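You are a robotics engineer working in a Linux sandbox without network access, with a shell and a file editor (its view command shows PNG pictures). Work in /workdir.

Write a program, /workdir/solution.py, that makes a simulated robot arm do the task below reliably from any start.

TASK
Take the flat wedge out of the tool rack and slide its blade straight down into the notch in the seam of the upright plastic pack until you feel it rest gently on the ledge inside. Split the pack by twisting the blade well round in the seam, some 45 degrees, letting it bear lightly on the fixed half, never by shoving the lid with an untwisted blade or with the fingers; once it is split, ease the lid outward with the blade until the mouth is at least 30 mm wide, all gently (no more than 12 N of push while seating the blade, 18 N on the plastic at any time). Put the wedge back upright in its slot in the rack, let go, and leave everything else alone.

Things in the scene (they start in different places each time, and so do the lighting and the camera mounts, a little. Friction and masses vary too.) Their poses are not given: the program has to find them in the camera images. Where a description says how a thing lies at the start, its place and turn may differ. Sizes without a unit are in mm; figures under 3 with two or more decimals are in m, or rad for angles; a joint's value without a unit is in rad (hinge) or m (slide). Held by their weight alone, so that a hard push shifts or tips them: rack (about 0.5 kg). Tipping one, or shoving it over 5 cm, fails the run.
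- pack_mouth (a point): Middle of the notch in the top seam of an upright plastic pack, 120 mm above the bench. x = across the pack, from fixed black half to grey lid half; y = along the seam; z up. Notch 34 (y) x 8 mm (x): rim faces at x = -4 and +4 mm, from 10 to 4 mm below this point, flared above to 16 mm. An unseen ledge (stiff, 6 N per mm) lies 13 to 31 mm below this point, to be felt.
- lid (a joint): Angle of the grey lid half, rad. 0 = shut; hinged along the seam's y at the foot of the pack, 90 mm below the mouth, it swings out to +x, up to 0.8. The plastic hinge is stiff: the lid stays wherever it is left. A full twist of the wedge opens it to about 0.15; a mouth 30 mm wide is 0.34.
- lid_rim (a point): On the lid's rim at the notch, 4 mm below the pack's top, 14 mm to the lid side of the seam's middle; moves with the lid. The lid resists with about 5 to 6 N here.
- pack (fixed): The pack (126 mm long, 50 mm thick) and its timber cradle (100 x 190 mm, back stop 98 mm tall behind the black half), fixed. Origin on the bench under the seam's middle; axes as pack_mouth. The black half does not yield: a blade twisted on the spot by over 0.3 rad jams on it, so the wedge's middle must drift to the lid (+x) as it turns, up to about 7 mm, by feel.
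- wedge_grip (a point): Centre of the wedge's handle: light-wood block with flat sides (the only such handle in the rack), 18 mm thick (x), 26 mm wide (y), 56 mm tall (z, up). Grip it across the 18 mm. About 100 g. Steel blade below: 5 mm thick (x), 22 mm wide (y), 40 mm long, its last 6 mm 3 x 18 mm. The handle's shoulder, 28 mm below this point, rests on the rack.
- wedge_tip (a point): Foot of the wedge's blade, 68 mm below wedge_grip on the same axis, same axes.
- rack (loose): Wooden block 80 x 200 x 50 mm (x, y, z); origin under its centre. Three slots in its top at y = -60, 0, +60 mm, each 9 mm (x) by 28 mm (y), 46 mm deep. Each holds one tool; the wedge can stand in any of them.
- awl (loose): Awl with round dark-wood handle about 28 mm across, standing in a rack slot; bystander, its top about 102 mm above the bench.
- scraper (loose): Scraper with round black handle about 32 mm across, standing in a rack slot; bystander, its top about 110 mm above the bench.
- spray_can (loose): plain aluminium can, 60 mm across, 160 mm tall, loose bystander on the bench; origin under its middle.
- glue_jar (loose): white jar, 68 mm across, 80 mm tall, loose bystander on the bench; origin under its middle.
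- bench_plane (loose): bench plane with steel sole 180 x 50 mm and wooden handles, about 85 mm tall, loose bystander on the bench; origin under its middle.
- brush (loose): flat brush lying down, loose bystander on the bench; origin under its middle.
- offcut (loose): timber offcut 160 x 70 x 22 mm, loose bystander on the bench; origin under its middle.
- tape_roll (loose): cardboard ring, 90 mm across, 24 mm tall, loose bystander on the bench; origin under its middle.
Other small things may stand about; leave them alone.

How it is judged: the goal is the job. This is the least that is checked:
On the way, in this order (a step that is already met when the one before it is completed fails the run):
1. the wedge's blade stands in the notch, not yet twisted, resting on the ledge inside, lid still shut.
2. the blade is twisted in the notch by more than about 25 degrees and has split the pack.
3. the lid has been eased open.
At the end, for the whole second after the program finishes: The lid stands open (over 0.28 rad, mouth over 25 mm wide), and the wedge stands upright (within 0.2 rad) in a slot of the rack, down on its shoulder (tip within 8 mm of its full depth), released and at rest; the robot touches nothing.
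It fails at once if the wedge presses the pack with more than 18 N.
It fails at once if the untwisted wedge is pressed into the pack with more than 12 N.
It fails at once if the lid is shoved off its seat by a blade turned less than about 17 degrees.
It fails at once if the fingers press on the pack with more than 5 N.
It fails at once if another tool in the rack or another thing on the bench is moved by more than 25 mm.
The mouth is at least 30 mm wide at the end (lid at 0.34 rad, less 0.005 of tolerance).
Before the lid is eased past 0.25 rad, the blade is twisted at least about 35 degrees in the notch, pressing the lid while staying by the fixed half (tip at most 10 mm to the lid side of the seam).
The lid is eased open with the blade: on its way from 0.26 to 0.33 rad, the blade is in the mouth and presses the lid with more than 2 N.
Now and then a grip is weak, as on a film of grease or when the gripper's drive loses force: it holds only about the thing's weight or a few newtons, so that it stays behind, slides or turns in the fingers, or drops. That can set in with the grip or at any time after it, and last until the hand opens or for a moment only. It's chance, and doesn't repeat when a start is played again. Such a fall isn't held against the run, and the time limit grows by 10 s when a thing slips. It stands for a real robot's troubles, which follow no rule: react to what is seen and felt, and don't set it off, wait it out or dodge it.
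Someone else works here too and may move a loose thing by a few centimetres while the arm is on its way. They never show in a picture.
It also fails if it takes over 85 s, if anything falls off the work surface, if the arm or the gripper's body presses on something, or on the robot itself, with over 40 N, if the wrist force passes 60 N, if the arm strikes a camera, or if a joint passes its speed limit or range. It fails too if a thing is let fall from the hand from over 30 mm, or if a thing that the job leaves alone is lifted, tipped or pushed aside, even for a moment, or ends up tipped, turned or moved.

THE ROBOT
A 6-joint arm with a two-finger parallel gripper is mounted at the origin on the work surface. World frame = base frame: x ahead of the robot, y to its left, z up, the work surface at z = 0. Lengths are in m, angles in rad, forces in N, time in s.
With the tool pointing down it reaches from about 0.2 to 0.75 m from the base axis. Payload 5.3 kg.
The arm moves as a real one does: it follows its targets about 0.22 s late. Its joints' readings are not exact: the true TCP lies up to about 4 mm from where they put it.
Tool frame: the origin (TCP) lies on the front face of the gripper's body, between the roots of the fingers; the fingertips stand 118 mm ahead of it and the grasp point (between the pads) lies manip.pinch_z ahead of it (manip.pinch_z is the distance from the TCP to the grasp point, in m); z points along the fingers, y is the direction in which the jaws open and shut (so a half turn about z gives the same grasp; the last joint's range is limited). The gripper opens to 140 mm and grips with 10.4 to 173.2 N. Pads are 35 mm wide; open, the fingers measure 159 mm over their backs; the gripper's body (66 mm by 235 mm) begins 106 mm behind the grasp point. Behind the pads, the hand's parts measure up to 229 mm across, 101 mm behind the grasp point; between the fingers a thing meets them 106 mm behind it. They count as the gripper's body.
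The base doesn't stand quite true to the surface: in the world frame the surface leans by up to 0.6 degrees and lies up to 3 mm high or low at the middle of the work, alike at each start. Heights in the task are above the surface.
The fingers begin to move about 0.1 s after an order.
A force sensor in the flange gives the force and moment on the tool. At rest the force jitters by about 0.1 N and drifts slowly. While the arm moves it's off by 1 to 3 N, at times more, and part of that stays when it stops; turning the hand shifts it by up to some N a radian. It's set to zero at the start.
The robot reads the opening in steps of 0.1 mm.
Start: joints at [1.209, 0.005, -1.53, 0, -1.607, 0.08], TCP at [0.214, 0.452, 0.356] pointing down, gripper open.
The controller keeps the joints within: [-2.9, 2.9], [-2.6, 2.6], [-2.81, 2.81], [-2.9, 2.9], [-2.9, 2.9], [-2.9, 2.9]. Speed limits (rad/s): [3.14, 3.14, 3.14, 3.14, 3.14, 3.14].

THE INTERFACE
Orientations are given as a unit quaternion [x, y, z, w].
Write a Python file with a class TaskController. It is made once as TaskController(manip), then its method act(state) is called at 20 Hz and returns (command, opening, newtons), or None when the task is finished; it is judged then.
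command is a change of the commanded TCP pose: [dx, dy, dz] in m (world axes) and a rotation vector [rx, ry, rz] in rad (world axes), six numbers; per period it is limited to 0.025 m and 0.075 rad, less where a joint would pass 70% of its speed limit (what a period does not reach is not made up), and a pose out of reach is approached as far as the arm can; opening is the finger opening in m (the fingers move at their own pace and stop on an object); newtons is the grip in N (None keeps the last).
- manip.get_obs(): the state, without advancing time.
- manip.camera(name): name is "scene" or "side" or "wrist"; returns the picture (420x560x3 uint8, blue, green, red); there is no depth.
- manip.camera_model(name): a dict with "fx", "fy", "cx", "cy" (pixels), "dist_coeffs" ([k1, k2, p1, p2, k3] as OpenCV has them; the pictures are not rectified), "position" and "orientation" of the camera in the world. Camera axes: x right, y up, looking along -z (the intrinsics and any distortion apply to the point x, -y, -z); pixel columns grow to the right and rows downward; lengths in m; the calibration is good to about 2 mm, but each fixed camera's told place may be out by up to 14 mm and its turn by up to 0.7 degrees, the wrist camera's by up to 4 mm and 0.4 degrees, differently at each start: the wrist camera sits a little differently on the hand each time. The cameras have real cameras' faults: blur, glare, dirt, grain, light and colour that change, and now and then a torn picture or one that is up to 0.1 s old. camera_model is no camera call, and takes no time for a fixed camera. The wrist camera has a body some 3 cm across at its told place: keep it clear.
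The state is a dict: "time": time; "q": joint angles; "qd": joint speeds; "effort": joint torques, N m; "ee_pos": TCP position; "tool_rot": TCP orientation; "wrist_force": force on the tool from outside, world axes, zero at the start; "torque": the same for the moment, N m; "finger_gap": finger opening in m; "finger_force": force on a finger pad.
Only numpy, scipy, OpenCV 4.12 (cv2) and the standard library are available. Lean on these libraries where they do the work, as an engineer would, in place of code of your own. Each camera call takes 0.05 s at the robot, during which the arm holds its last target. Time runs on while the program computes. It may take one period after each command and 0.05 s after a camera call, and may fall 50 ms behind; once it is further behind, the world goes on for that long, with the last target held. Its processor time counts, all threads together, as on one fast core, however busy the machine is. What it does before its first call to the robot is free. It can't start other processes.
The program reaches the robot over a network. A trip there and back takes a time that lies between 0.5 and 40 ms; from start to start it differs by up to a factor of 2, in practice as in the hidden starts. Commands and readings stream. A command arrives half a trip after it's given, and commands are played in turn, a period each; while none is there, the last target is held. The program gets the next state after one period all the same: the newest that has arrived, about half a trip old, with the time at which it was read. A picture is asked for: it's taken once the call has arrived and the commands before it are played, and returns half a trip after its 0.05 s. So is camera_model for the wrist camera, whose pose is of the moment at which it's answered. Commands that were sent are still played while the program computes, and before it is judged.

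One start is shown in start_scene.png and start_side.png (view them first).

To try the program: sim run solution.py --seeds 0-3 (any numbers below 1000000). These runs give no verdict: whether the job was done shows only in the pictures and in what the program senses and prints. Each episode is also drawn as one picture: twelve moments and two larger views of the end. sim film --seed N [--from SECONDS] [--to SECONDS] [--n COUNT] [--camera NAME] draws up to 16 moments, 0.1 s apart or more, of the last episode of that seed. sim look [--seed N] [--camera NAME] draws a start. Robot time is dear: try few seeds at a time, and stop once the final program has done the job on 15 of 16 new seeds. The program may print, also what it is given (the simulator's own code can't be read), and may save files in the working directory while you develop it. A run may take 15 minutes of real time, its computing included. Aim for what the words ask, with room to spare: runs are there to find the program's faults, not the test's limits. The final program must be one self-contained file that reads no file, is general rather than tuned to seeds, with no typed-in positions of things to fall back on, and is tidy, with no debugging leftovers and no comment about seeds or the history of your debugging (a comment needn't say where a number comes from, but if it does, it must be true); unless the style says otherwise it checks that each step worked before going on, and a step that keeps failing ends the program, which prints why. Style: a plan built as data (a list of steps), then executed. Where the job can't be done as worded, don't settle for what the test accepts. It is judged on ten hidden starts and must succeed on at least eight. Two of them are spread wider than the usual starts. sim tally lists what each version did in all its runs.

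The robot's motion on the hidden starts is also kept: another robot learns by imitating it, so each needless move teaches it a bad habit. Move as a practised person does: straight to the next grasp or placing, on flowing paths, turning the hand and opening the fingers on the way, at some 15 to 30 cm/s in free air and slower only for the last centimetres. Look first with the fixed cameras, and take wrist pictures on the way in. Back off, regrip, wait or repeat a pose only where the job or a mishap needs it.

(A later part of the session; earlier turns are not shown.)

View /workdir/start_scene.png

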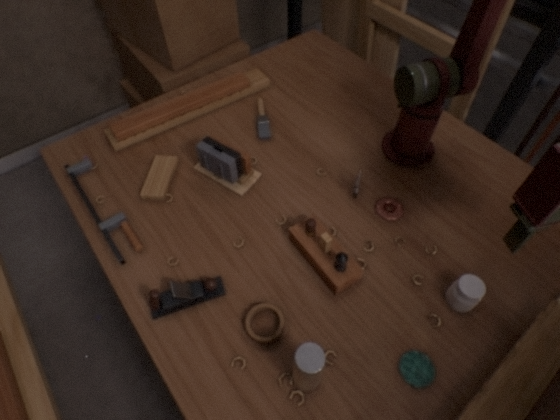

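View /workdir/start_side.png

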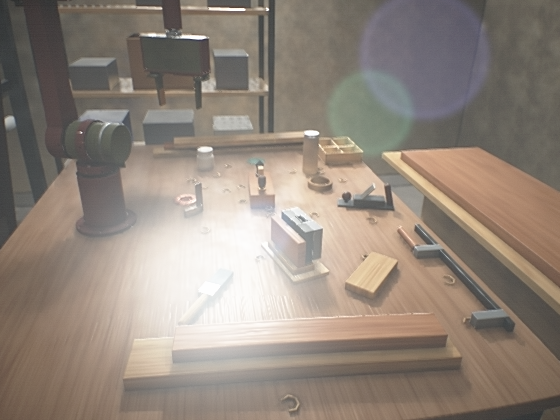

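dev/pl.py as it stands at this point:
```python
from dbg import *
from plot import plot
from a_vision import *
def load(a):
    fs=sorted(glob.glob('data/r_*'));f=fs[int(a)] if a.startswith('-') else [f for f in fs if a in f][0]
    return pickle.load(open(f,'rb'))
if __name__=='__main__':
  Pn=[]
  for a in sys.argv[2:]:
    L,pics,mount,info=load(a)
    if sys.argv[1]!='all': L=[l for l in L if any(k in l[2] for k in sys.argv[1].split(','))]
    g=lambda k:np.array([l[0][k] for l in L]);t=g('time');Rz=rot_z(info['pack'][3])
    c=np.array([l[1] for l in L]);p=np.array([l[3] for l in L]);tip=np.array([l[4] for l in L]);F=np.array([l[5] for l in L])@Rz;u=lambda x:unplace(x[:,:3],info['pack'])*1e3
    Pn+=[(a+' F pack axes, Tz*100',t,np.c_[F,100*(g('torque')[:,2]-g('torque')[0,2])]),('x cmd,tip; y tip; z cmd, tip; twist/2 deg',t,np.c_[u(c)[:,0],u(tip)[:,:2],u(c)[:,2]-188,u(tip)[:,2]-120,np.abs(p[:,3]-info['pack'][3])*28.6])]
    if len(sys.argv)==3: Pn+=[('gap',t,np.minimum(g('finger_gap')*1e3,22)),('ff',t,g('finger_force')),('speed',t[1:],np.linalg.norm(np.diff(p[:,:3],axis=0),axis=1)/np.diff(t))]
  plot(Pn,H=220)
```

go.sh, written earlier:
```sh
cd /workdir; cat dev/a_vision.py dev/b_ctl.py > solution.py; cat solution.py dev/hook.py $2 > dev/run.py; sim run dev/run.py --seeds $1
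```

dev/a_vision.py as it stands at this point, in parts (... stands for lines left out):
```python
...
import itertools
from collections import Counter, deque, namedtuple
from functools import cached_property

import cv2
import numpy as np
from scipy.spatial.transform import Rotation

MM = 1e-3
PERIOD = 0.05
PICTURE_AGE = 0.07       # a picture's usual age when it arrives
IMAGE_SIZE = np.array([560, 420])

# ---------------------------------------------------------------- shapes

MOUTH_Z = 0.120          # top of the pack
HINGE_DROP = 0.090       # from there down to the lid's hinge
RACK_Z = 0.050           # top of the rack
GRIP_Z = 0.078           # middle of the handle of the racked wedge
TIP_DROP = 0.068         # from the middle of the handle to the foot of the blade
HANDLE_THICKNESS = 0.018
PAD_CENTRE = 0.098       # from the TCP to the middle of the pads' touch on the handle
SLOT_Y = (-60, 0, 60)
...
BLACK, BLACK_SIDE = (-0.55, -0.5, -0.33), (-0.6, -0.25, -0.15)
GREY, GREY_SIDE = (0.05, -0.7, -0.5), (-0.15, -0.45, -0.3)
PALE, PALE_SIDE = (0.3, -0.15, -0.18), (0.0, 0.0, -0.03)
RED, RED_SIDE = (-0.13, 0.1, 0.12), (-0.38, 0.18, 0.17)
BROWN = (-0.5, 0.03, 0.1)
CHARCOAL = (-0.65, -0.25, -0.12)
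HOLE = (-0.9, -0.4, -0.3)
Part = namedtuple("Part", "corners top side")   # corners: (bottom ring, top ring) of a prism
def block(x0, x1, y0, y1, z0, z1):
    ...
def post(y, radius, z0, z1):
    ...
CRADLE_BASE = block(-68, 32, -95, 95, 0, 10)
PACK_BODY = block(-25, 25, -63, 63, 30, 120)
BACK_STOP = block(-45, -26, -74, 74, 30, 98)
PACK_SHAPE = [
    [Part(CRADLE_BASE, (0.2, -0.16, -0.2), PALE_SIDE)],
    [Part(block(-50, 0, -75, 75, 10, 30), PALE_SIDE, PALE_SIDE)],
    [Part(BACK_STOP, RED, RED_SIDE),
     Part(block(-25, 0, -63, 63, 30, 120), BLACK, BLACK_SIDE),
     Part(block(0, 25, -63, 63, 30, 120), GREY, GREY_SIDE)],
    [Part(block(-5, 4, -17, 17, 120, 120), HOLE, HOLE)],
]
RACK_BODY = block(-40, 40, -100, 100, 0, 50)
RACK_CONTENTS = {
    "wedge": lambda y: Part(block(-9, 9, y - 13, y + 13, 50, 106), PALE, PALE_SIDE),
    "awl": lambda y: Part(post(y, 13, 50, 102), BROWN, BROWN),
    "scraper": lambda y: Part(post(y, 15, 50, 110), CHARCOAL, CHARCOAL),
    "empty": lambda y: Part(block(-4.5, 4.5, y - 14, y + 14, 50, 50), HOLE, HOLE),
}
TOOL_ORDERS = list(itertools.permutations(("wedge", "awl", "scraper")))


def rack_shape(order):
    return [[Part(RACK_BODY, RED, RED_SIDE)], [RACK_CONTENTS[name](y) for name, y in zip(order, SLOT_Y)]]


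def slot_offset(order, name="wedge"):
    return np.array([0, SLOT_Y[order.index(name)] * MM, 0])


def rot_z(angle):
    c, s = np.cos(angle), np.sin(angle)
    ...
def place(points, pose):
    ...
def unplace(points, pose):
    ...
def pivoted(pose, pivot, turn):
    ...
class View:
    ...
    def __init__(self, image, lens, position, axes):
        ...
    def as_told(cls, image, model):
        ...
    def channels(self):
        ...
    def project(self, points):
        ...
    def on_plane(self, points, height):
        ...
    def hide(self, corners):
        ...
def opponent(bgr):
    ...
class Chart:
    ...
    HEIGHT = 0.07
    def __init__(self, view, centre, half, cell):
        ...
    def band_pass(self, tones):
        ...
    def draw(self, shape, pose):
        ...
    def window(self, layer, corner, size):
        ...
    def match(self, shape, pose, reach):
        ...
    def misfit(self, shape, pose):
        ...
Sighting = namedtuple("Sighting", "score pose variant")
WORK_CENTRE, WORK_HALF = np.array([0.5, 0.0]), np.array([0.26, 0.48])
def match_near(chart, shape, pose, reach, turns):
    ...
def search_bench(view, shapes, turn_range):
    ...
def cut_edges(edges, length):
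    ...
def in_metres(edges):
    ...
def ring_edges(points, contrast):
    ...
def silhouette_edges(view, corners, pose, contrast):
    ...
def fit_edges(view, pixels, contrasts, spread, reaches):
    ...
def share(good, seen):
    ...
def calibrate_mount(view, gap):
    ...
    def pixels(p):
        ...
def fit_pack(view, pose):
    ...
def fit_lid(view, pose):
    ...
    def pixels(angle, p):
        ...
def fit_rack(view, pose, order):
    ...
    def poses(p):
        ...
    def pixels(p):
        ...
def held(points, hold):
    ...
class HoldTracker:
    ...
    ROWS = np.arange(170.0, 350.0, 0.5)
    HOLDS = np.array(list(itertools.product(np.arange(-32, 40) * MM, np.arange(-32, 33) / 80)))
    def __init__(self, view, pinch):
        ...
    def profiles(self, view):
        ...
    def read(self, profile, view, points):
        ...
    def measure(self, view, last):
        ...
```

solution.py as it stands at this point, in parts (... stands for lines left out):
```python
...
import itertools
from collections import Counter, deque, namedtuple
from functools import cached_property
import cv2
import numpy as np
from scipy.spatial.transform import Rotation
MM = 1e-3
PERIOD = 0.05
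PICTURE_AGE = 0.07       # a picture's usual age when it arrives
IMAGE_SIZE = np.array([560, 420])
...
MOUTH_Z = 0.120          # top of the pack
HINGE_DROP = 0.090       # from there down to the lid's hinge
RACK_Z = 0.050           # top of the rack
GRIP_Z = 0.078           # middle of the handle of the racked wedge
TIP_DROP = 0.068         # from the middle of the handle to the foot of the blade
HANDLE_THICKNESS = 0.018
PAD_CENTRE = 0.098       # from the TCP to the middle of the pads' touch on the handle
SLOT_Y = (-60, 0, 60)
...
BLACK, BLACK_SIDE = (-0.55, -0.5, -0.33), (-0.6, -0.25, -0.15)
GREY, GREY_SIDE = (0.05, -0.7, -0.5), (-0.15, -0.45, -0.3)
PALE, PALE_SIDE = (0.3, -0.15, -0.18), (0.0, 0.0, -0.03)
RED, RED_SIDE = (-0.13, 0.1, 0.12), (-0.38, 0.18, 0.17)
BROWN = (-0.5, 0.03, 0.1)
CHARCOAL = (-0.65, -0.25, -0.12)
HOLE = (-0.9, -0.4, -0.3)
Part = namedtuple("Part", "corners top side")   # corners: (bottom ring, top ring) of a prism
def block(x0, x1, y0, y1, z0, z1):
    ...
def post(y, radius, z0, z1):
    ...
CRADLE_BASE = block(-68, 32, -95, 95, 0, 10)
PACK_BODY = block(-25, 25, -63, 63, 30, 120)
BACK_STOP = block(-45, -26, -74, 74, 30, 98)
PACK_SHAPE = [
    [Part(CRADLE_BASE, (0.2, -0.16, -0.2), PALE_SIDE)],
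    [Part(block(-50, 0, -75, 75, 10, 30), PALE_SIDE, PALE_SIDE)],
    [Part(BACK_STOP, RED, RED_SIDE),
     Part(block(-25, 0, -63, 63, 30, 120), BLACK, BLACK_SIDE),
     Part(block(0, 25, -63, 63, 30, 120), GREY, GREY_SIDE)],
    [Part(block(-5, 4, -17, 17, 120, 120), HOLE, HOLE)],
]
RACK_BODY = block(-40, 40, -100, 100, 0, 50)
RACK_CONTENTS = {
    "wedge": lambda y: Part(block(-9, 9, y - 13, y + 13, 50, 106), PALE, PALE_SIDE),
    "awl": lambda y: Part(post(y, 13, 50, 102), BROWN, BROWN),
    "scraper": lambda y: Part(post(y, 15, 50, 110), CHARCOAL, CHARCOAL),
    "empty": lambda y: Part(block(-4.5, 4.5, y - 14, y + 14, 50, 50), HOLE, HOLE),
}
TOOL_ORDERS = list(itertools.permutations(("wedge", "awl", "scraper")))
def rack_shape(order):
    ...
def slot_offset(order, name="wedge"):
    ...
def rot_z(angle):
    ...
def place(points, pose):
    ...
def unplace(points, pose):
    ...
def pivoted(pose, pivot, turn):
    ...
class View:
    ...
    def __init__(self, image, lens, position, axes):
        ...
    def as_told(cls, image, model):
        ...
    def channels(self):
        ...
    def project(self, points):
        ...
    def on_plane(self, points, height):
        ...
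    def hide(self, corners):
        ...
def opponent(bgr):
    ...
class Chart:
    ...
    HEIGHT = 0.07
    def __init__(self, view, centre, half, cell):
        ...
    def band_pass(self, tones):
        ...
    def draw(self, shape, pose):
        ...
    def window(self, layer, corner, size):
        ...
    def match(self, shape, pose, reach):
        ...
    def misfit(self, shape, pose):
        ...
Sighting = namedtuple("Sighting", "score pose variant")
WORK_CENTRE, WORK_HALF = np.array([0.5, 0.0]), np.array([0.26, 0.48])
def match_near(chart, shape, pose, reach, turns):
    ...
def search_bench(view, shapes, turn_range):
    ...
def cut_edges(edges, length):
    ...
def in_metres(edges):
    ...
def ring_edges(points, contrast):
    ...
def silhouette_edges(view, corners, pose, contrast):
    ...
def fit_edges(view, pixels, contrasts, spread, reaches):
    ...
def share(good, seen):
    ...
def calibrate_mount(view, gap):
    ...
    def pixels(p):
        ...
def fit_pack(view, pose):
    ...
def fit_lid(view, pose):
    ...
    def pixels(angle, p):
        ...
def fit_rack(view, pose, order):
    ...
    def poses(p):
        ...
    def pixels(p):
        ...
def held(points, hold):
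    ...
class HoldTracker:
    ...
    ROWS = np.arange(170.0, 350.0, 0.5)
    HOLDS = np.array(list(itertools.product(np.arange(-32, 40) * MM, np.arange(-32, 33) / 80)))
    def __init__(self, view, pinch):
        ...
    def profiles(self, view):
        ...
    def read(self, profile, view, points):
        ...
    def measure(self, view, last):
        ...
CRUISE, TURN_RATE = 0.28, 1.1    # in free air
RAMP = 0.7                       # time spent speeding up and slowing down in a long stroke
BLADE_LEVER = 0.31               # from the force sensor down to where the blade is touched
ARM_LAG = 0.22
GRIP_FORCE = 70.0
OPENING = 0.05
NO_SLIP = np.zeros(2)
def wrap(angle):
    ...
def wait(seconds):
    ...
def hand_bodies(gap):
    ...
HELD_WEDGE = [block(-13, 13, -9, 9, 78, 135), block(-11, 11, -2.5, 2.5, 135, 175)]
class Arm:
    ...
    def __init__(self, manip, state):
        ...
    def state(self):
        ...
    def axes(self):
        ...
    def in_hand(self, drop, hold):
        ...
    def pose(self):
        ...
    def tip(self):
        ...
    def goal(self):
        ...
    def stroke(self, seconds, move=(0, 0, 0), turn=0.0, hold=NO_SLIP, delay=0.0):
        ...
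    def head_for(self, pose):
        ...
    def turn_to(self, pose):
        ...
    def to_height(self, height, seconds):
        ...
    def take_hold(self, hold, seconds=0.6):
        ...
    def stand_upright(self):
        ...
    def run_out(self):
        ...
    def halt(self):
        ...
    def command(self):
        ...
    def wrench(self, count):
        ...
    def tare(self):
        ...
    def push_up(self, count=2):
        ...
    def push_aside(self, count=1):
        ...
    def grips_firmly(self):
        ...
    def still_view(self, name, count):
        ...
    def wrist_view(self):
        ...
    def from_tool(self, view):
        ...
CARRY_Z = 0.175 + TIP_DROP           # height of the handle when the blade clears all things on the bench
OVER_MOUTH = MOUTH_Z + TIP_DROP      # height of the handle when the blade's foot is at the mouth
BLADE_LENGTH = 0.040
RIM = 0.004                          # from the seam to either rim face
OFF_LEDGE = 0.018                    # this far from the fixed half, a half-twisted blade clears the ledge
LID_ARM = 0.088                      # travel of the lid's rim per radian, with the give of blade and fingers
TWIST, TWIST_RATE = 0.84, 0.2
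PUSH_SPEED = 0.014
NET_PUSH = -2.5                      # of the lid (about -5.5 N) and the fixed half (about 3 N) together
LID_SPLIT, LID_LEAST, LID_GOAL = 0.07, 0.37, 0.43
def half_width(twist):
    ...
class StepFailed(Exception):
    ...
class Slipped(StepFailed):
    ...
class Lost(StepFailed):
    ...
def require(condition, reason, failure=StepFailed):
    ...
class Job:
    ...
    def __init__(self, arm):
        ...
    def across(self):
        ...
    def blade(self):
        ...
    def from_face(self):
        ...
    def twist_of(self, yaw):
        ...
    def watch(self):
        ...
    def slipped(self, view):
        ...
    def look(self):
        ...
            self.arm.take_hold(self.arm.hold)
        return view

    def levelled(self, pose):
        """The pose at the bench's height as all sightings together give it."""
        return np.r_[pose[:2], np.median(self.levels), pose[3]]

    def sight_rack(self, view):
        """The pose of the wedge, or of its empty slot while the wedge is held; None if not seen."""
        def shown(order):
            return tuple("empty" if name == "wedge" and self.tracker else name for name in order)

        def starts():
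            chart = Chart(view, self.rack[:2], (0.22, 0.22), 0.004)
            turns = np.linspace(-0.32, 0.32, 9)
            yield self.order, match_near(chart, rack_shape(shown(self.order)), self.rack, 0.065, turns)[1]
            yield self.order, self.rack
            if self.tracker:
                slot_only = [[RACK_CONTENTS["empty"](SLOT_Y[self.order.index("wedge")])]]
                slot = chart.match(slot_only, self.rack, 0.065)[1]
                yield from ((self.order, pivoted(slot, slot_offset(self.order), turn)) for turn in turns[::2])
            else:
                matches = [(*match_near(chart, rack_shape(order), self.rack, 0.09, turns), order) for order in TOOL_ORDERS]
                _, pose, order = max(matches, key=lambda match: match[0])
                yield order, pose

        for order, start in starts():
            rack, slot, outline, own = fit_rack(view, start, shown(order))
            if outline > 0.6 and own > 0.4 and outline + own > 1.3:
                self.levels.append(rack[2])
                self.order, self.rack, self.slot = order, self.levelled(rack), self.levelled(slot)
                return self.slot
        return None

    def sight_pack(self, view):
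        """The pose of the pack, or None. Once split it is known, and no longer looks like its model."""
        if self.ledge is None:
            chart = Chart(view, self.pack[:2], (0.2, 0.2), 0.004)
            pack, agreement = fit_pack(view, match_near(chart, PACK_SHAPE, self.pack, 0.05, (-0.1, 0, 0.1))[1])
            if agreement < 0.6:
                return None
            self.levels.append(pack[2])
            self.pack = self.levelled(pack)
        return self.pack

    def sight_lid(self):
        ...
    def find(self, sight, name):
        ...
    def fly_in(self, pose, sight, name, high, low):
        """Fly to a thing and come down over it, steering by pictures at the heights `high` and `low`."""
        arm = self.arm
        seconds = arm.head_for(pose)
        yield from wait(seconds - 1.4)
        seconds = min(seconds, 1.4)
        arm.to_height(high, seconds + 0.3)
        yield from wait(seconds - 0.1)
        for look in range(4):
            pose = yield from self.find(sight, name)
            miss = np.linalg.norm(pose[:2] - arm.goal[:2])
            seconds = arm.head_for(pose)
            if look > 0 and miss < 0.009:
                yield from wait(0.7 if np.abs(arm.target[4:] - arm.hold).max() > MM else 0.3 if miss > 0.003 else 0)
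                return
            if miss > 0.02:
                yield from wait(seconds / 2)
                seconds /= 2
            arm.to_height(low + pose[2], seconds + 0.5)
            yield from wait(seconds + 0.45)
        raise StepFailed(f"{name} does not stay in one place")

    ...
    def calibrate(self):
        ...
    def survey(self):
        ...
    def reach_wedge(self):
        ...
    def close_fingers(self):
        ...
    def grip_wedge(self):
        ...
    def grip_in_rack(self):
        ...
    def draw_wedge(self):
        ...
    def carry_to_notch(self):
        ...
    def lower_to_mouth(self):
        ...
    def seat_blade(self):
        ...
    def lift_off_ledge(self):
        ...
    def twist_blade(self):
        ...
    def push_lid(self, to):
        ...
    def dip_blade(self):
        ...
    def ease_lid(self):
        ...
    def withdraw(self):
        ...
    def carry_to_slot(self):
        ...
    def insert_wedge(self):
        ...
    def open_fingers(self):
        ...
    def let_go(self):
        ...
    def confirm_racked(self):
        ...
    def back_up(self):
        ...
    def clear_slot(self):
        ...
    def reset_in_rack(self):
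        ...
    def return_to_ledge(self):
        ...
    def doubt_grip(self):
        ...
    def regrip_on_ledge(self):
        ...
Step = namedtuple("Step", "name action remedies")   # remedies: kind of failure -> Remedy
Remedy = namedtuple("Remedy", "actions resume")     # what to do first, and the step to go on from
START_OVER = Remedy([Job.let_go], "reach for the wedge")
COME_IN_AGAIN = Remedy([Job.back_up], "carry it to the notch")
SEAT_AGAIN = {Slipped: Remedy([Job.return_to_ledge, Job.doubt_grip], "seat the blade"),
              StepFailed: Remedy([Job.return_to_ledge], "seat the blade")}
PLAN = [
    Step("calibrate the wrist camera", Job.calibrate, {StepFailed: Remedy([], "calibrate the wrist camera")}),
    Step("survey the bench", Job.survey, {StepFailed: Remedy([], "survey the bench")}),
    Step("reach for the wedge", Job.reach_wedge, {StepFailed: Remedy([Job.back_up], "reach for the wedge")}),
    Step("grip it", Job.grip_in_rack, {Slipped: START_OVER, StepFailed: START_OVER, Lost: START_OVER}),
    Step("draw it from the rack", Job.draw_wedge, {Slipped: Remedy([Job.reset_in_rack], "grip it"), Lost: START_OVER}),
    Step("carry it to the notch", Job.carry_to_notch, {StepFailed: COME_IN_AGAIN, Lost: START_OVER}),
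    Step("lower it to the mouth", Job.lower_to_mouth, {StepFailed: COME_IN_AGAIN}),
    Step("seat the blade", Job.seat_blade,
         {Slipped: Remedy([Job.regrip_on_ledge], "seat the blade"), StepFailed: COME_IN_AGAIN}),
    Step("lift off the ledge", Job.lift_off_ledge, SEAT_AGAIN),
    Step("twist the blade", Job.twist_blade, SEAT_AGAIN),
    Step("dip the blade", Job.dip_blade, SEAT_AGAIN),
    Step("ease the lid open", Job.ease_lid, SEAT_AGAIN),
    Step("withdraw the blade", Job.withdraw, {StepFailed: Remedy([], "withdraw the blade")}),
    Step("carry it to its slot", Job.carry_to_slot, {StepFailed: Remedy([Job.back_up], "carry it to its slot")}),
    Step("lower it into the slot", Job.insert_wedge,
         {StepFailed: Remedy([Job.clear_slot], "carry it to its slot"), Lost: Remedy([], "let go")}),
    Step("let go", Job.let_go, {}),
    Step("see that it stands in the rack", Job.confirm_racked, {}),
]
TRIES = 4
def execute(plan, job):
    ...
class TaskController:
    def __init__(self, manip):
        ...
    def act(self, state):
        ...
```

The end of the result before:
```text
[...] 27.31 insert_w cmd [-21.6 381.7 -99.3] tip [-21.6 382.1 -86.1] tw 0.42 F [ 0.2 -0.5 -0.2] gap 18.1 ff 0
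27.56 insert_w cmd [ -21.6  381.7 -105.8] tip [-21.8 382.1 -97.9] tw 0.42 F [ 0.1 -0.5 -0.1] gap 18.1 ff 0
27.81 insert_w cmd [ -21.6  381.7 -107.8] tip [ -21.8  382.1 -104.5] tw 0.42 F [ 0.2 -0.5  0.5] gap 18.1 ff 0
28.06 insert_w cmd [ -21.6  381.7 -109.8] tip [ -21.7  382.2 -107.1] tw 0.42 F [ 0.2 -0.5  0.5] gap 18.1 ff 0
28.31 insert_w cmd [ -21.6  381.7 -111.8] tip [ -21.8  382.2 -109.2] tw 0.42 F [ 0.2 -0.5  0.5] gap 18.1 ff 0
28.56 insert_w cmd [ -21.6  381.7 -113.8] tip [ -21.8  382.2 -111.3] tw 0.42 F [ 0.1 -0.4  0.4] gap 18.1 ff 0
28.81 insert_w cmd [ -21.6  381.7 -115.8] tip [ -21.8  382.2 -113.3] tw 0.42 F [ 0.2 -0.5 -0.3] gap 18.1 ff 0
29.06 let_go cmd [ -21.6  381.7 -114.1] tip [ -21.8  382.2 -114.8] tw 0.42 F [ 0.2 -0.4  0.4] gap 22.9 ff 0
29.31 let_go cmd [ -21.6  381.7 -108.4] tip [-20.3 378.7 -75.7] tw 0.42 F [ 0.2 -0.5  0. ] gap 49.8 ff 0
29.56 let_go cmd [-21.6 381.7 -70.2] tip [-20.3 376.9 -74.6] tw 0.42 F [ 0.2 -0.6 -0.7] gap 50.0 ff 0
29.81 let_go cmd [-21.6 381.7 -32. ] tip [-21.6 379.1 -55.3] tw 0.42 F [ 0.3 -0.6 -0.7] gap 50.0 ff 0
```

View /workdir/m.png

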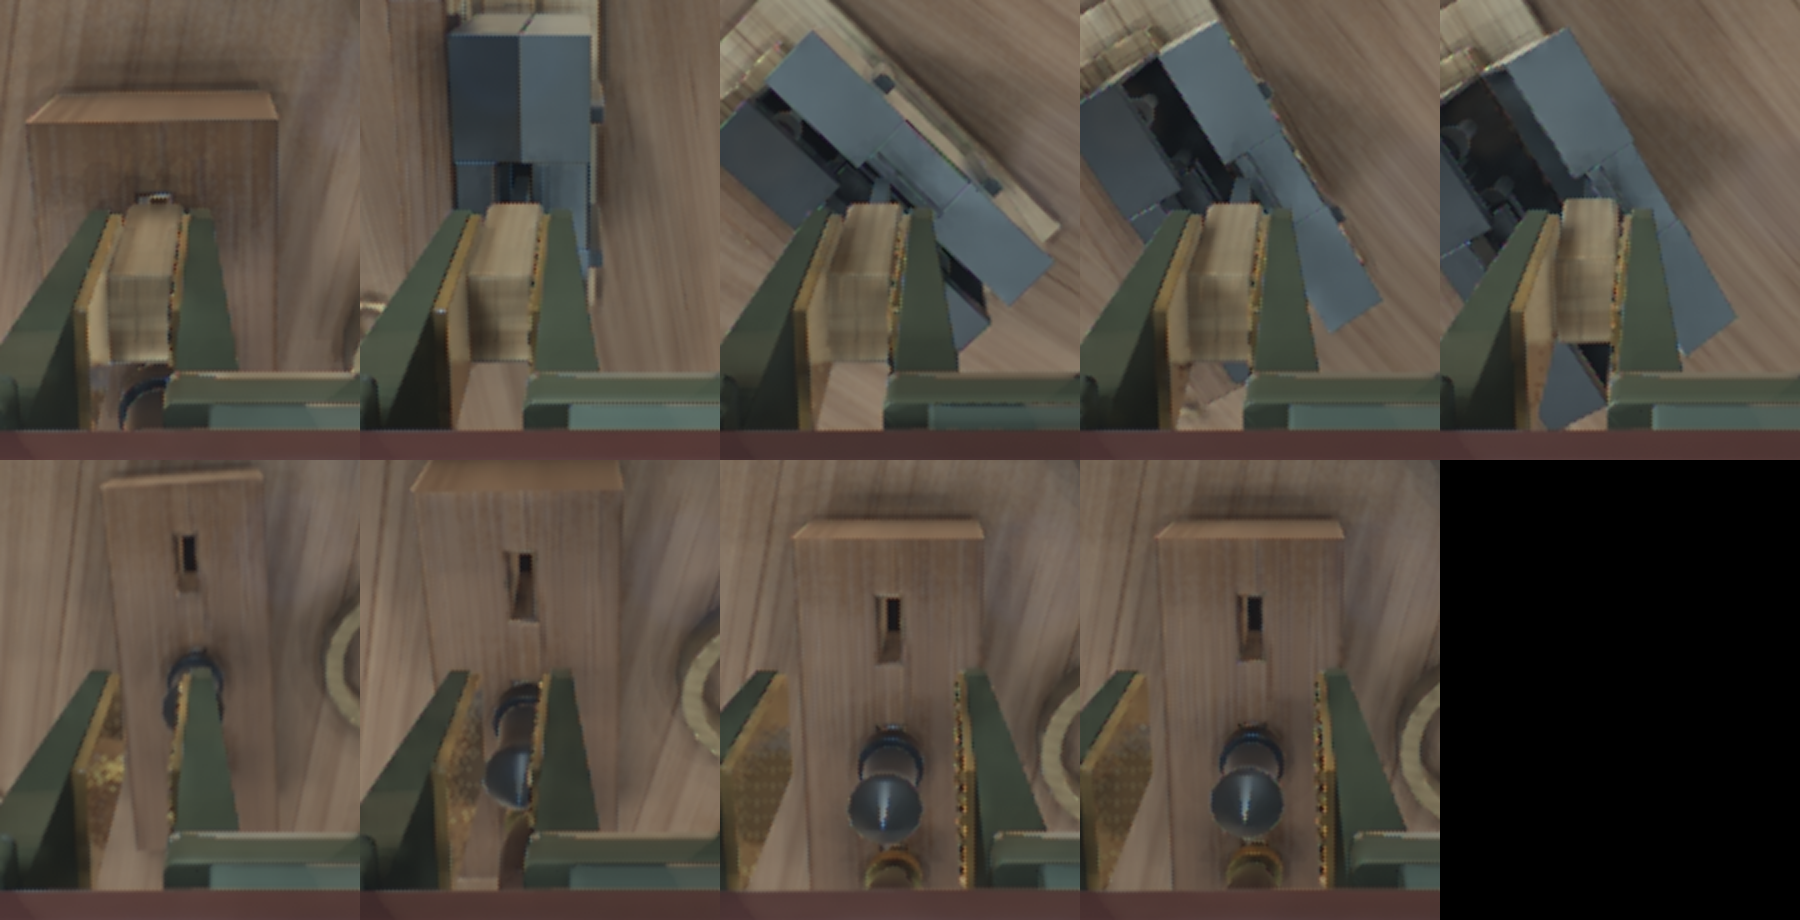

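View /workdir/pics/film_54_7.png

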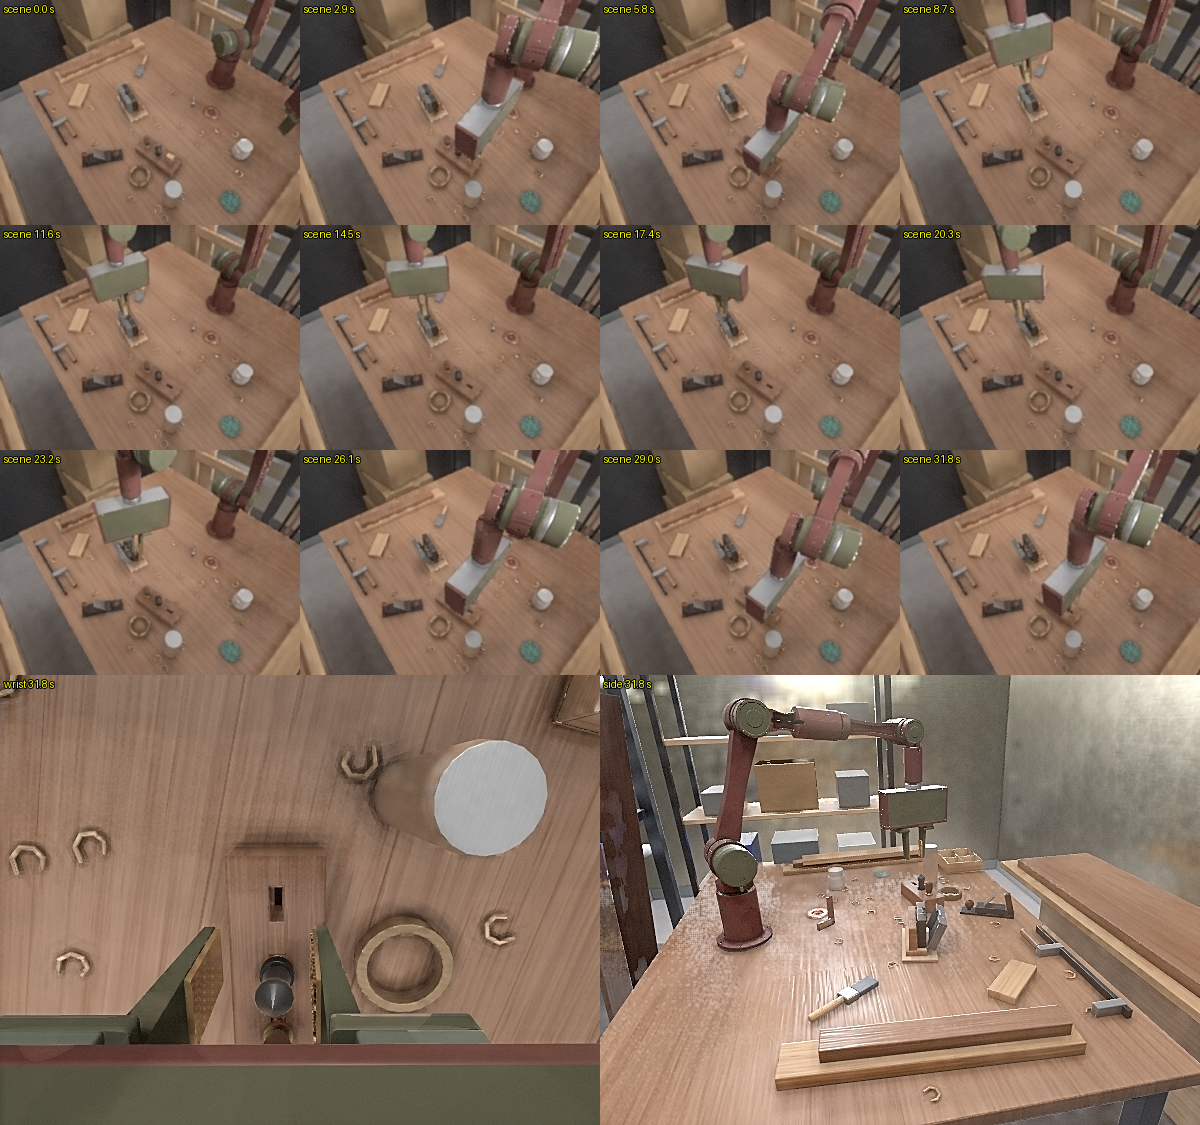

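```bash
cd /workdir; cat > dev/t12.py <<'E'
from pl import *
for f in sorted(glob.glob('data/r_*'))[9:]:
  L,pics,mount,info=pickle.load(open(f,'rb'));o=[]
  fits=[x for x in info['fits'] if x[1]=='fit_rack']
  for p in pics:
    if p[0] not in('reach_wedge','confirm_racked'):continue
    v=View(*p[2:6]);v.hidden=p[6];r=[x for x in fits if abs(x[0]-p[7]['time'])<.01][-1][2][0]
    ch=Chart(v,r[:2],(.22,.22),.004)
    o.append('%.2f/%.2f'%tuple(ch.match(rack_shape([k if n=='wedge' else n for n in info['order']]),r,.004)[0] for k in('wedge','empty')))
  # timing
  t=np.array([l[0]['time'] for l in L]);P=np.array([l[3][:3] for l in L]);vel=lambda T:np.array([np.interp(T-.05,t,P[:,k])-np.interp(T-.1,t,P[:,k]) for k in range(3)])/.05
  for name,i in(('fit_rack',1),('fit_pack',0)):
    F=[x for x in info['fits'] if x[1]==name][:2]
    if len(F)==2:
        v=vel(F[0][0])[:2];d=(F[0][2][i]-F[1][2][i])[:2];o.append('v%.3f age%+.3f v2 %s z %.1f'%(np.linalg.norm(v),d@v/(v@v),(vel(F[1][0])*1e3).round(),F[1][2][0][2]*1e3))
  print(f[-10:],*o)
E
python3 dev/t12.py
```

```text
817391.pkl 0.51/0.39 0.43/0.31 0.43/0.30 v0.202 age-0.007 v2 [ -3.   0. -78.] z -2.2 v0.226 age-0.008 v2 [ -4.  -1. -53.] z -3.2
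817397.pkl 0.51/0.36 0.57/0.40 0.57/0.42 v0.194 age-0.004 v2 [ -5.  -3. -96.] z -5.7 v0.184 age-0.010 v2 [ -0.  -2. -70.] z -2.3
817400.pkl 0.71/0.48 0.70/0.50 0.70/0.50 v0.197 age-0.008 v2 [ -7.   1. -88.] z -2.4 v0.195 age-0.003 v2 [  1.  -8. -51.] z -4.4
817404.pkl 0.64/0.41 0.63/0.43 0.67/0.46 v0.219 age-0.011 v2 [ -4.  -3. -95.] z 0.0 v0.181 age-0.008 v2 [-11.   1. -66.] z -2.5
048972.pkl 0.51/0.36 0.57/0.40 v0.194 age-0.008 v2 [ -5.  -3. -96.] z -3.8
049522.pkl 0.71/0.48 0.70/0.50 v0.197 age-0.008 v2 [ -7.   1. -88.] z -2.4 v0.195 age-0.003 v2 [  1.  -8. -51.] z -4.4
049623.pkl 0.54/0.25 0.59/0.24 0.57/0.27 v0.229 age-0.015 v2 [ -2.  -1. -90.] z -3.4 v0.204 age-0.012 v2 [-23.  -3.  -5.] z -2.8
049766.pkl 0.61/0.31 0.62/0.31 v0.196 age+0.010 v2 [  -6.   -1. -108.] z -3.6 v0.222 age-0.008 v2 [ -6.  -1. -78.] z -4.3
397299.pkl 0.51/0.40 0.66/0.44 0.65/0.44 v0.202 age-0.010 v2 [ -3.   0. -78.] z -1.6 v0.228 age-0.009 v2 [ -4.  -1. -52.] z -6.8
397356.pkl 0.51/0.36 0.57/0.40 0.56/0.41 v0.194 age-0.008 v2 [ -5.  -3. -96.] z -4.1 v0.183 age-0.009 v2 [ -0.  -2. -71.] z -2.2
397404.pkl 0.71/0.47 0.69/0.49 0.70/0.51 v0.197 age-0.008 v2 [ -7.   1. -88.] z -2.4 v0.195 age-0.004 v2 [  1.  -8. -52.] z -4.5
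397538.pkl 0.62/0.40 0.66/0.46 0.12/0.24 0.48/0.60 v0.219 age-0.001 v2 [ -5.  -4. -98.] z -2.4 v0.180 age-0.008 v2 [-11.   1. -67.] z -2.6
```

```bash
cd /workdir; python3 - <<'E'
s=open('dev/a_vision.py').read()
s=s.replace("PICTURE_AGE = 0.07 ","PICTURE_AGE = 0.062")
open('dev/a_vision.py','w').write(s)
s=open('dev/b_ctl.py').read()
def rep(a,b):
    global s
    assert a in s,a
    s=s.replace(a,b)
def cut(a,b,new):
    global s
    i=s.index(a);j=s.index(b,i);s=s[:i]+new+s[j:]
rep("wait(seconds + 0.45)","wait(seconds + 0.55)")
cut("    def sight_rack","    def sight_pack",'''    def sight_rack(self, view):
        """The pose of the wedge, or of its empty slot while the wedge is held; None if not seen."""
        chart = Chart(view, self.rack[:2], (0.22, 0.22), 0.004)
        turns = np.linspace(-0.32, 0.32, 9)

        def expected(order):
            return emptied(order) if self.tracker else order

        def guesses():
            yield self.order, match_near(chart, rack_shape(expected(self.order)), self.rack, 0.065, turns)[1]
            yield self.order, self.rack
            if self.tracker:
                slot_alone = [[RACK_CONTENTS["empty"](SLOT_Y[self.order.index("wedge")])]]
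                pose = chart.match(slot_alone, self.rack, 0.065)[1]
                yield from ((self.order, pivoted(pose, slot_offset(self.order), turn)) for turn in turns[::2])
            else:
                matches = [(*match_near(chart, rack_shape(o), self.rack, 0.09, turns), o) for o in TOOL_ORDERS]
                _, pose, order = max(matches, key=lambda match: match[0])
                yield order, pose

        def holds_wedge(order, pose):
            full, empty = (chart.match(rack_shape(o), pose, 0.004)[0] for o in (order, emptied(order)))
            return full > max(empty, 0.25)

        for order, guess in guesses():
            rack, slot, outline, own = fit_rack(view, guess, expected(order))
            if outline > 0.6 and own > 0.35 and outline + own > 1.25 and (self.tracker or holds_wedge(order, rack)):
                self.levels.append(rack[2])
                self.order, self.rack, self.slot = order, self.levelled(rack), self.levelled(slot)
                return self.slot
        return None

''')
open('dev/b_ctl.py','w').write(s)
s=open('dev/a_vision.py').read()
s=s.replace('''def slot_offset(''','''def emptied(order):
    return tuple("empty" if name == "wedge" else name for name in order)


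def slot_offset(''')
open('dev/a_vision.py','w').write(s)
E
bash dev/go.sh 100-115 | cut -c1-200 | grep -v "printed\|drawn"
```

```text
seed 100: ran (31.99 s, 0.39 s of it while the program computed)
  peaks (forces smoothed over 0.04 s; joint_speed as a share of its limit): {'wrist_N': 12.03, 'joint_speed': 0.51}
    15.8 seat_blade [  0.3066   0.132  -23.1391] 0.0 4.238
    20.8 twist_blade [  5.1053  -0.2145 -21.7432] 0.127 0.375
    20.8 dip_blade [  5.1053  -0.2145 -21.7432] 0.127 0.375
    23.1 ease_lid [ 30.0349  -0.6077 -27.0502] 0.429 -1.835
    29.5 in -0.059 [-1.8546  0.9878  0.    ]
    30.7 Done: the lid stands at 0.43 rad and the wedge is back in the rack.
    30.7 588512.pkl r1.0/0.8 r1.0/0.8 p1.0 p1.0 l0.1/0.9 l0.4/0.9 r1.0/1.0 r0.9/0.8 r0.9/0.8
seed 101: ran (39.58 s, 0.47 s of it while the program computed)
  peaks (forces smoothed over 0.04 s; joint_speed as a share of its limit): {'wrist_N': 11.44, 'joint_speed': 0.25}
    6.7 At 'carry it to the notch': the wedge has left the fingers; going on from 'reach for the wedge'.
    20.3 seat_blade [  0.1878   0.2688 -23.3656] 0.0 4.705
    25.6 twist_blade [  6.1135   0.2542 -22.3456] 0.119 0.629
    25.6 dip_blade [  6.1135   0.2542 -22.3456] 0.119 0.629
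    27.9 ease_lid [ 31.2004   0.5765 -26.8042] 0.423 -2.301
    37.0 in -0.038 [-1.8367 -0.4487  0.    ]
    38.2 Done: the lid stands at 0.42 rad and the wedge is back in the rack.
    38.2 587873.pkl r1.0/0.9 r0.9/0.9 r1.0/0.8 r1.0/0.8 p1.0 p0.9 l0.1/0.9 l0.4/1.0 r0.2/0.7 r1.0/0.9 r0.6/0.7 r1.0/0.5 r0.6/0.3 r1.0/0.8 r1.0/0.9
seed 102: ran (32.16 s, 0.38 s of it while the program computed)
  peaks (forces smoothed over 0.04 s; joint_speed as a share of its limit): {'wrist_N': 6.79, 'joint_speed': 0.37}
    15.8 seat_blade [  0.3553   0.0897 -20.0253] 0.0 4.264
    20.9 twist_blade [  6.3909   0.3121 -18.3868] 0.129 -1.614
    20.9 dip_blade [  6.3909   0.3121 -18.3868] 0.129 -1.614
    23.1 ease_lid [ 31.9349   0.1416 -25.8123] 0.437 2.667
    29.6 in -0.047 [-0.6824  0.5149  0.    ]
    30.9 Done: the lid stands at 0.44 rad and the wedge is back in the rack.
    30.9 588308.pkl r1.0/0.9 r0.9/0.9 p1.0 p0.9 l0.1/0.9 l0.4/0.9 r1.0/0.8 r0.9/0.6 r0.9/0.9
seed 103: ran (34.65 s, 0.46 s of it while the program computed)
  peaks (forces smoothed over 0.04 s; joint_speed as a share of its limit): {'wrist_N': 7.38, 'joint_speed': 0.34}
    5.9 HOLD [0.006 0.   ]
    5.9 At 'draw it from the rack': the wedge lags behind the fingers; going on from 'grip it'.
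    16.0 seat_blade [  0.3205   0.163  -17.1383] 0.0 3.622
    21.0 twist_blade [  5.3787   0.3462 -15.9944] 0.113 -0.074
    23.4 dip_blade [ 13.8774   0.6296 -22.1019] 0.218 -0.648
    25.3 ease_lid [ 32.9733  -0.6779 -28.3835] 0.425 -1.628
    32.1 in -0.057 [-1.024  -0.1985  0.    ]
    33.3 Done: the lid stands at 0.42 rad and the wedge is back in the rack.
    33.3 588342.pkl r1.0/0.9 r1.0/0.9 p0.9 p1.0 l0.1/1.0 l0.2/0.9 l0.4/0.8 r1.0/0.6 r1.0/0.7 r1.0/0.9
seed 104: ran (31.34 s, 0.49 s of it while the program computed)
  peaks (forces smoothed over 0.04 s; joint_speed as a share of its limit): {'wrist_N': 10.69, 'joint_speed': 0.4}
    15.2 seat_blade [  0.3241   0.0191 -21.1699] 0.0 4.615
    20.2 twist_blade [  6.1185   0.0564 -19.7061] 0.124 -1.487
    20.2 dip_blade [  6.1185   0.0564 -19.7061] 0.124 -1.487
    22.5 ease_lid [ 30.9205  -0.2686 -26.7871] 0.423 -1.418
    28.8 in -0.051 [-1.5017  0.4728  0.    ]
    30.0 Done: the lid stands at 0.42 rad and the wedge is back in the rack.
    30.0 705460.pkl r0.9/1.0 r0.9/0.8 p0.9 p1.0 l0.1/0.8 l0.4/0.9 r1.0/0.3 r1.0/0.7 r1.0/0.8 r1.0/0.9
seed 105: ran (33.0 s, 0.5 s of it while the program computed)
  peaks (forces smoothed over 0.04 s; joint_speed as a share of its limit): {'wrist_N': 10.52, 'joint_speed': 0.34}
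    14.9 seat_blade [  0.3359  -0.0962 -18.2407] 0.0 3.876
    20.0 twist_blade [  6.6323   0.0352 -16.9108] 0.127 0.029
    22.2 dip_blade [ 15.1887  -0.536  -23.7834] 0.228 0.122
    24.1 ease_lid [ 34.6596   1.8092 -26.8496] 0.444 -2.145
    30.5 in -0.057 [-1.6316 -0.6695  0.    ]
    31.7 Done: the lid stands at 0.44 rad and the wedge is back in the rack.
    31.7 707125.pkl r1.0/0.9 r1.0/0.6 p1.0 p0.9 l0.1/0.9 l0.2/0.8 l0.4/0.8 r1.0/0.6 r1.0/0.8 r1.0/0.7
seed 106: ran (31.82 s, 0.51 s of it while the program computed)
  peaks (forces smoothed over 0.04 s; joint_speed as a share of its limit): {'wrist_N': 11.19, 'joint_speed': 0.34}
    13.8 seat_blade [  0.0228  -0.1842 -16.883 ] 0.0 4.033
    18.8 twist_blade [  6.0586   0.49   -15.7625] 0.121 0.929
    21.1 dip_blade [ 14.4835   0.5608 -23.5892] 0.216 -0.91
    22.8 ease_lid [ 33.2224   0.0415 -25.5763] 0.428 -2.234
    29.3 in -0.027 [-1.7898 -0.3945  0.    ]
    30.5 Done: the lid stands at 0.43 rad and the wedge is back in the rack.
    30.5 741270.pkl r0.7/0.9 r0.9/0.9 p0.9 p1.0 l0.1/0.9 l0.2/0.8 l0.4/0.8 r1.0/0.7 r1.0/1.0 r1.0/1.0
seed 107: ran (33.22 s, 0.56 s of it while the program computed)
  peaks (forces smoothed over 0.04 s; joint_speed as a share of its limit): {'wrist_N': 10.53, 'joint_speed': 0.34}
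    14.9 seat_blade [  0.2545  -0.0866 -16.0222] 0.0 3.669
    19.9 twist_blade [  6.1775   0.6169 -14.6608] 0.121 0.858
    22.1 dip_blade [ 14.8259   0.4417 -21.1219] 0.216 -0.537
    23.9 ease_lid [ 33.6954   0.0635 -29.0824] 0.429 -1.739
    30.7 in -0.042 [-1.3096  0.5931  0.    ]
    31.9 Done: the lid stands at 0.43 rad and the wedge is back in the rack.
    31.9 800158.pkl r1.0/1.0 r1.0/0.9 p0.9 p0.9 l0.1/0.9 l0.2/0.9 l0.4/1.0 r1.0/0.3 r1.0/0.3 r0.2/0.5 r0.3/0.7 r1.0/0.3 r0.2/1.0 r0.1/0.7 r1.0/0.8 r1.0/0.8 r1.0/0.9
seed 108: ran (34.13 s, 0.38 s of it while the program computed)
  peaks (forces smoothed over 0.04 s; joint_speed as a share of its limit): {'wrist_N': 9.58, 'joint_speed': 0.34}
    15.6 seat_blade [  0.3431  -0.0152 -17.7913] 0.0 3.772
    20.9 twist_blade [  7.0384   0.1919 -16.3061] 0.132 -0.748
    23.1 dip_blade [ 16.      -0.5721 -22.6495] 0.226 -0.601
    25.0 ease_lid [ 35.1097   1.9211 -28.4699] 0.453 -2.189
    31.6 in -0.052 [-1.164   0.6391  0.    ]
    32.8 Done: the lid stands at 0.45 rad and the wedge is back in the rack.
    32.8 824788.pkl r1.0/0.9 r1.0/0.9 p1.0 p1.0 l0.1/0.9 l0.2/0.9 l0.5/0.8 r1.0/0.6 r1.0/0.8 r1.0/0.9
seed 109: ran (32.32 s, 0.42 s of it while the program computed)
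  peaks (forces smoothed over 0.04 s; joint_speed as a share of its limit): {'wrist_N': 10.08, 'joint_speed': 0.34}
    14.2 seat_blade [  0.1704  -0.0765 -19.1384] 0.0 3.297
    19.2 twist_blade [  6.1055  -0.0263 -17.7597] 0.121 0.289
    21.4 dip_blade [ 14.9748  -0.1528 -21.8859] 0.22 -0.662
    23.2 ease_lid [ 33.4961  -0.0927 -29.0277] 0.433 -2.291
    29.8 in -0.05 [-1.3437 -0.5555  0.    ]
    31.0 Done: the lid stands at 0.43 rad and the wedge is back in the rack.
    31.0 832724.pkl r1.0/1.0 r0.7/0.9 p1.0 p1.0 l0.1/1.0 l0.2/1.0 l0.4/0.9 r0.9/0.5 r0.6/0.0 r0.9/0.7 r0.8/0.9
seed 110: ran (31.23 s, 0.47 s of it while the program computed)
  peaks (forces smoothed over 0.04 s; joint_speed as a share of its limit): {'wrist_N': 11.31, 'joint_speed': 0.3}
    14.8 seat_blade [  0.0927  -0.0823 -22.9306] 0.0 3.637
    19.9 twist_blade [  5.574    0.1921 -21.2464] 0.119 0.697
    19.9 dip_blade [  5.574    0.1921 -21.2464] 0.119 0.697
    22.1 ease_lid [ 30.467    0.3842 -27.599 ] 0.419 -2.419
    28.7 in -0.049 [-1.9198 -0.5637  0.    ]
    29.9 Done: the lid stands at 0.42 rad and the wedge is back in the rack.
    29.9 859972.pkl r1.0/1.0 r0.9/0.7 p0.9 p1.0 l0.1/1.0 l0.4/0.9 r1.0/0.5 r1.0/0.6 r0.8/0.8
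seed 111: ran (34.49 s, 0.48 s of it while the program computed)
  peaks (forces smoothed over 0.04 s; joint_speed as a share of its limit): {'wrist_N': 10.47, 'joint_speed': 0.4}
    18.1 seat_blade [  0.1157   0.7218 -31.1154] 0.0 4.079
    23.3 twist_blade [  6.7216   0.3981 -29.5777] 0.133 -1.155
    23.3 dip_blade [  6.7216   0.3981 -29.5777] 0.133 -1.155
    25.5 ease_lid [ 32.2176   0.1114 -30.7229] 0.448 -2.592
    32.0 in -0.019 [-1.3184  0.717   0.    ]
    33.2 Done: the lid stands at 0.45 rad and the wedge is back in the rack.
    33.2 932833.pkl r0.9/0.9 r1.0/0.8 p1.0 p1.0 l0.1/0.8 l0.4/0.9 r0.9/1.0 r1.0/0.8 r1.0/0.9
seed 112: ran (35.79 s, 0.41 s of it while the program computed)
  peaks (forces smoothed over 0.04 s; joint_speed as a share of its limit): {'wrist_N': 11.9, 'joint_speed': 0.34}
    7.2 HOLD [0.005 0.   ]
    7.2 At 'draw it from the rack': the wedge lags behind the fingers; going on from 'grip it'.
    17.2 seat_blade [ -0.1289   0.5991 -18.0942] 0.0 4.344
    22.7 twist_blade [  6.1299  -0.1606 -16.7641] 0.128 -0.469
    24.8 dip_blade [ 16.0866   0.8418 -22.2411] 0.224 -0.104
    26.7 ease_lid [ 33.5232  -0.8624 -29.2328] 0.436 -2.492
    33.3 in -0.075 [-1.705   1.0547  0.    ]
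    34.5 Done: the lid stands at 0.44 rad and the wedge is back in the rack.
    34.5 957907.pkl r1.0/0.9 r1.0/0.9 p0.9 p1.0 l0.1/0.9 l0.2/0.9 l0.4/0.7 r1.0/1.0 r0.9/0.8 r1.0/0.8
seed 113: ran (35.96 s, 0.43 s of it while the program computed)
  peaks (forces smoothed over 0.04 s; joint_speed as a share of its limit): {'wrist_N': 12.71, 'joint_speed': 0.34}
    14.3 HOLD [-0.003 -0.075]
    14.3 At 'seat the blade': the grip is not to be trusted; going on from 'seat the blade'.
    17.8 seat_blade [  1.2795  -5.0429 -13.0895] 0.0 7.54
    23.5 twist_blade [  3.7508  -5.5041 -11.8184] 0.119 0.711
    25.6 dip_blade [ 13.3442  -5.7228 -21.0365] 0.215 -0.053
    27.6 ease_lid [ 31.7312  -5.6981 -28.4219] 0.428 -2.095
    33.4 in 3.576 [-1.9615 -0.7343  0.    ]
    34.6 Done: the lid stands at 0.43 rad and the wedge is back in the rack.
    34.6 959282.pkl r1.0/0.8 r1.0/0.5 p1.0 p1.0 l0.1/0.9 l0.2/0.8 l0.4/0.9 r1.0/0.4 r1.0/0.8 r1.0/0.7
seed 114: ran (31.57 s, 0.38 s of it while the program computed)
  peaks (forces smoothed over 0.04 s; joint_speed as a share of its limit): {'wrist_N': 7.29, 'joint_speed': 0.25}
    15.2 seat_blade [  0.194    0.2575 -23.0539] 0.0 4.937
    20.4 twist_blade [  5.9331   0.231  -21.8742] 0.122 0.753
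    20.4 dip_blade [  5.9331   0.231  -21.8742] 0.122 0.753
    22.7 ease_lid [ 30.6835   0.5736 -26.6156] 0.426 -1.326
    29.1 in -0.038 [-1.0682  0.0603  0.    ]
    30.3 Done: the lid stands at 0.43 rad and the wedge is back in the rack.
    30.3 980646.pkl r1.0/1.0 r0.8/0.9 p0.9 p0.9 l0.1/1.0 l0.4/1.0 r1.0/0.8 r1.0/0.7 r0.8/0.9
seed 115: ran (34.39 s, 0.75 s of it while the program computed)
  peaks (forces smoothed over 0.04 s; joint_speed as a share of its limit): {'wrist_N': 10.42, 'joint_speed': 0.34}
    9.2 HOLD [-0.002 -0.05 ]
    14.0 At 'seat the blade': the grip is not to be trusted; going on from 'seat the blade'.
    16.2 seat_blade [  0.316    0.3305 -15.1115] 0.0 3.135
    21.1 twist_blade [  4.6559   0.251  -13.3034] 0.121 -0.412
    23.2 dip_blade [ 14.1973  -0.0632 -21.8825] 0.223 -0.313
    25.2 ease_lid [ 32.2016   0.6956 -28.8556] 0.424 -1.66
    31.8 in 2.496 [-1.2221 -0.4908  0.    ]
    33.0 Done: the lid stands at 0.42 rad and the wedge is back in the rack.
    33.0 055948.pkl r1.0/0.9 r1.0/0.9 p1.0 p0.9 l0.1/1.0 l0.2/1.0 l0.4/0.9 r1.0/0.5 r1.0/0.8 r0.8/0.9
16 run
```

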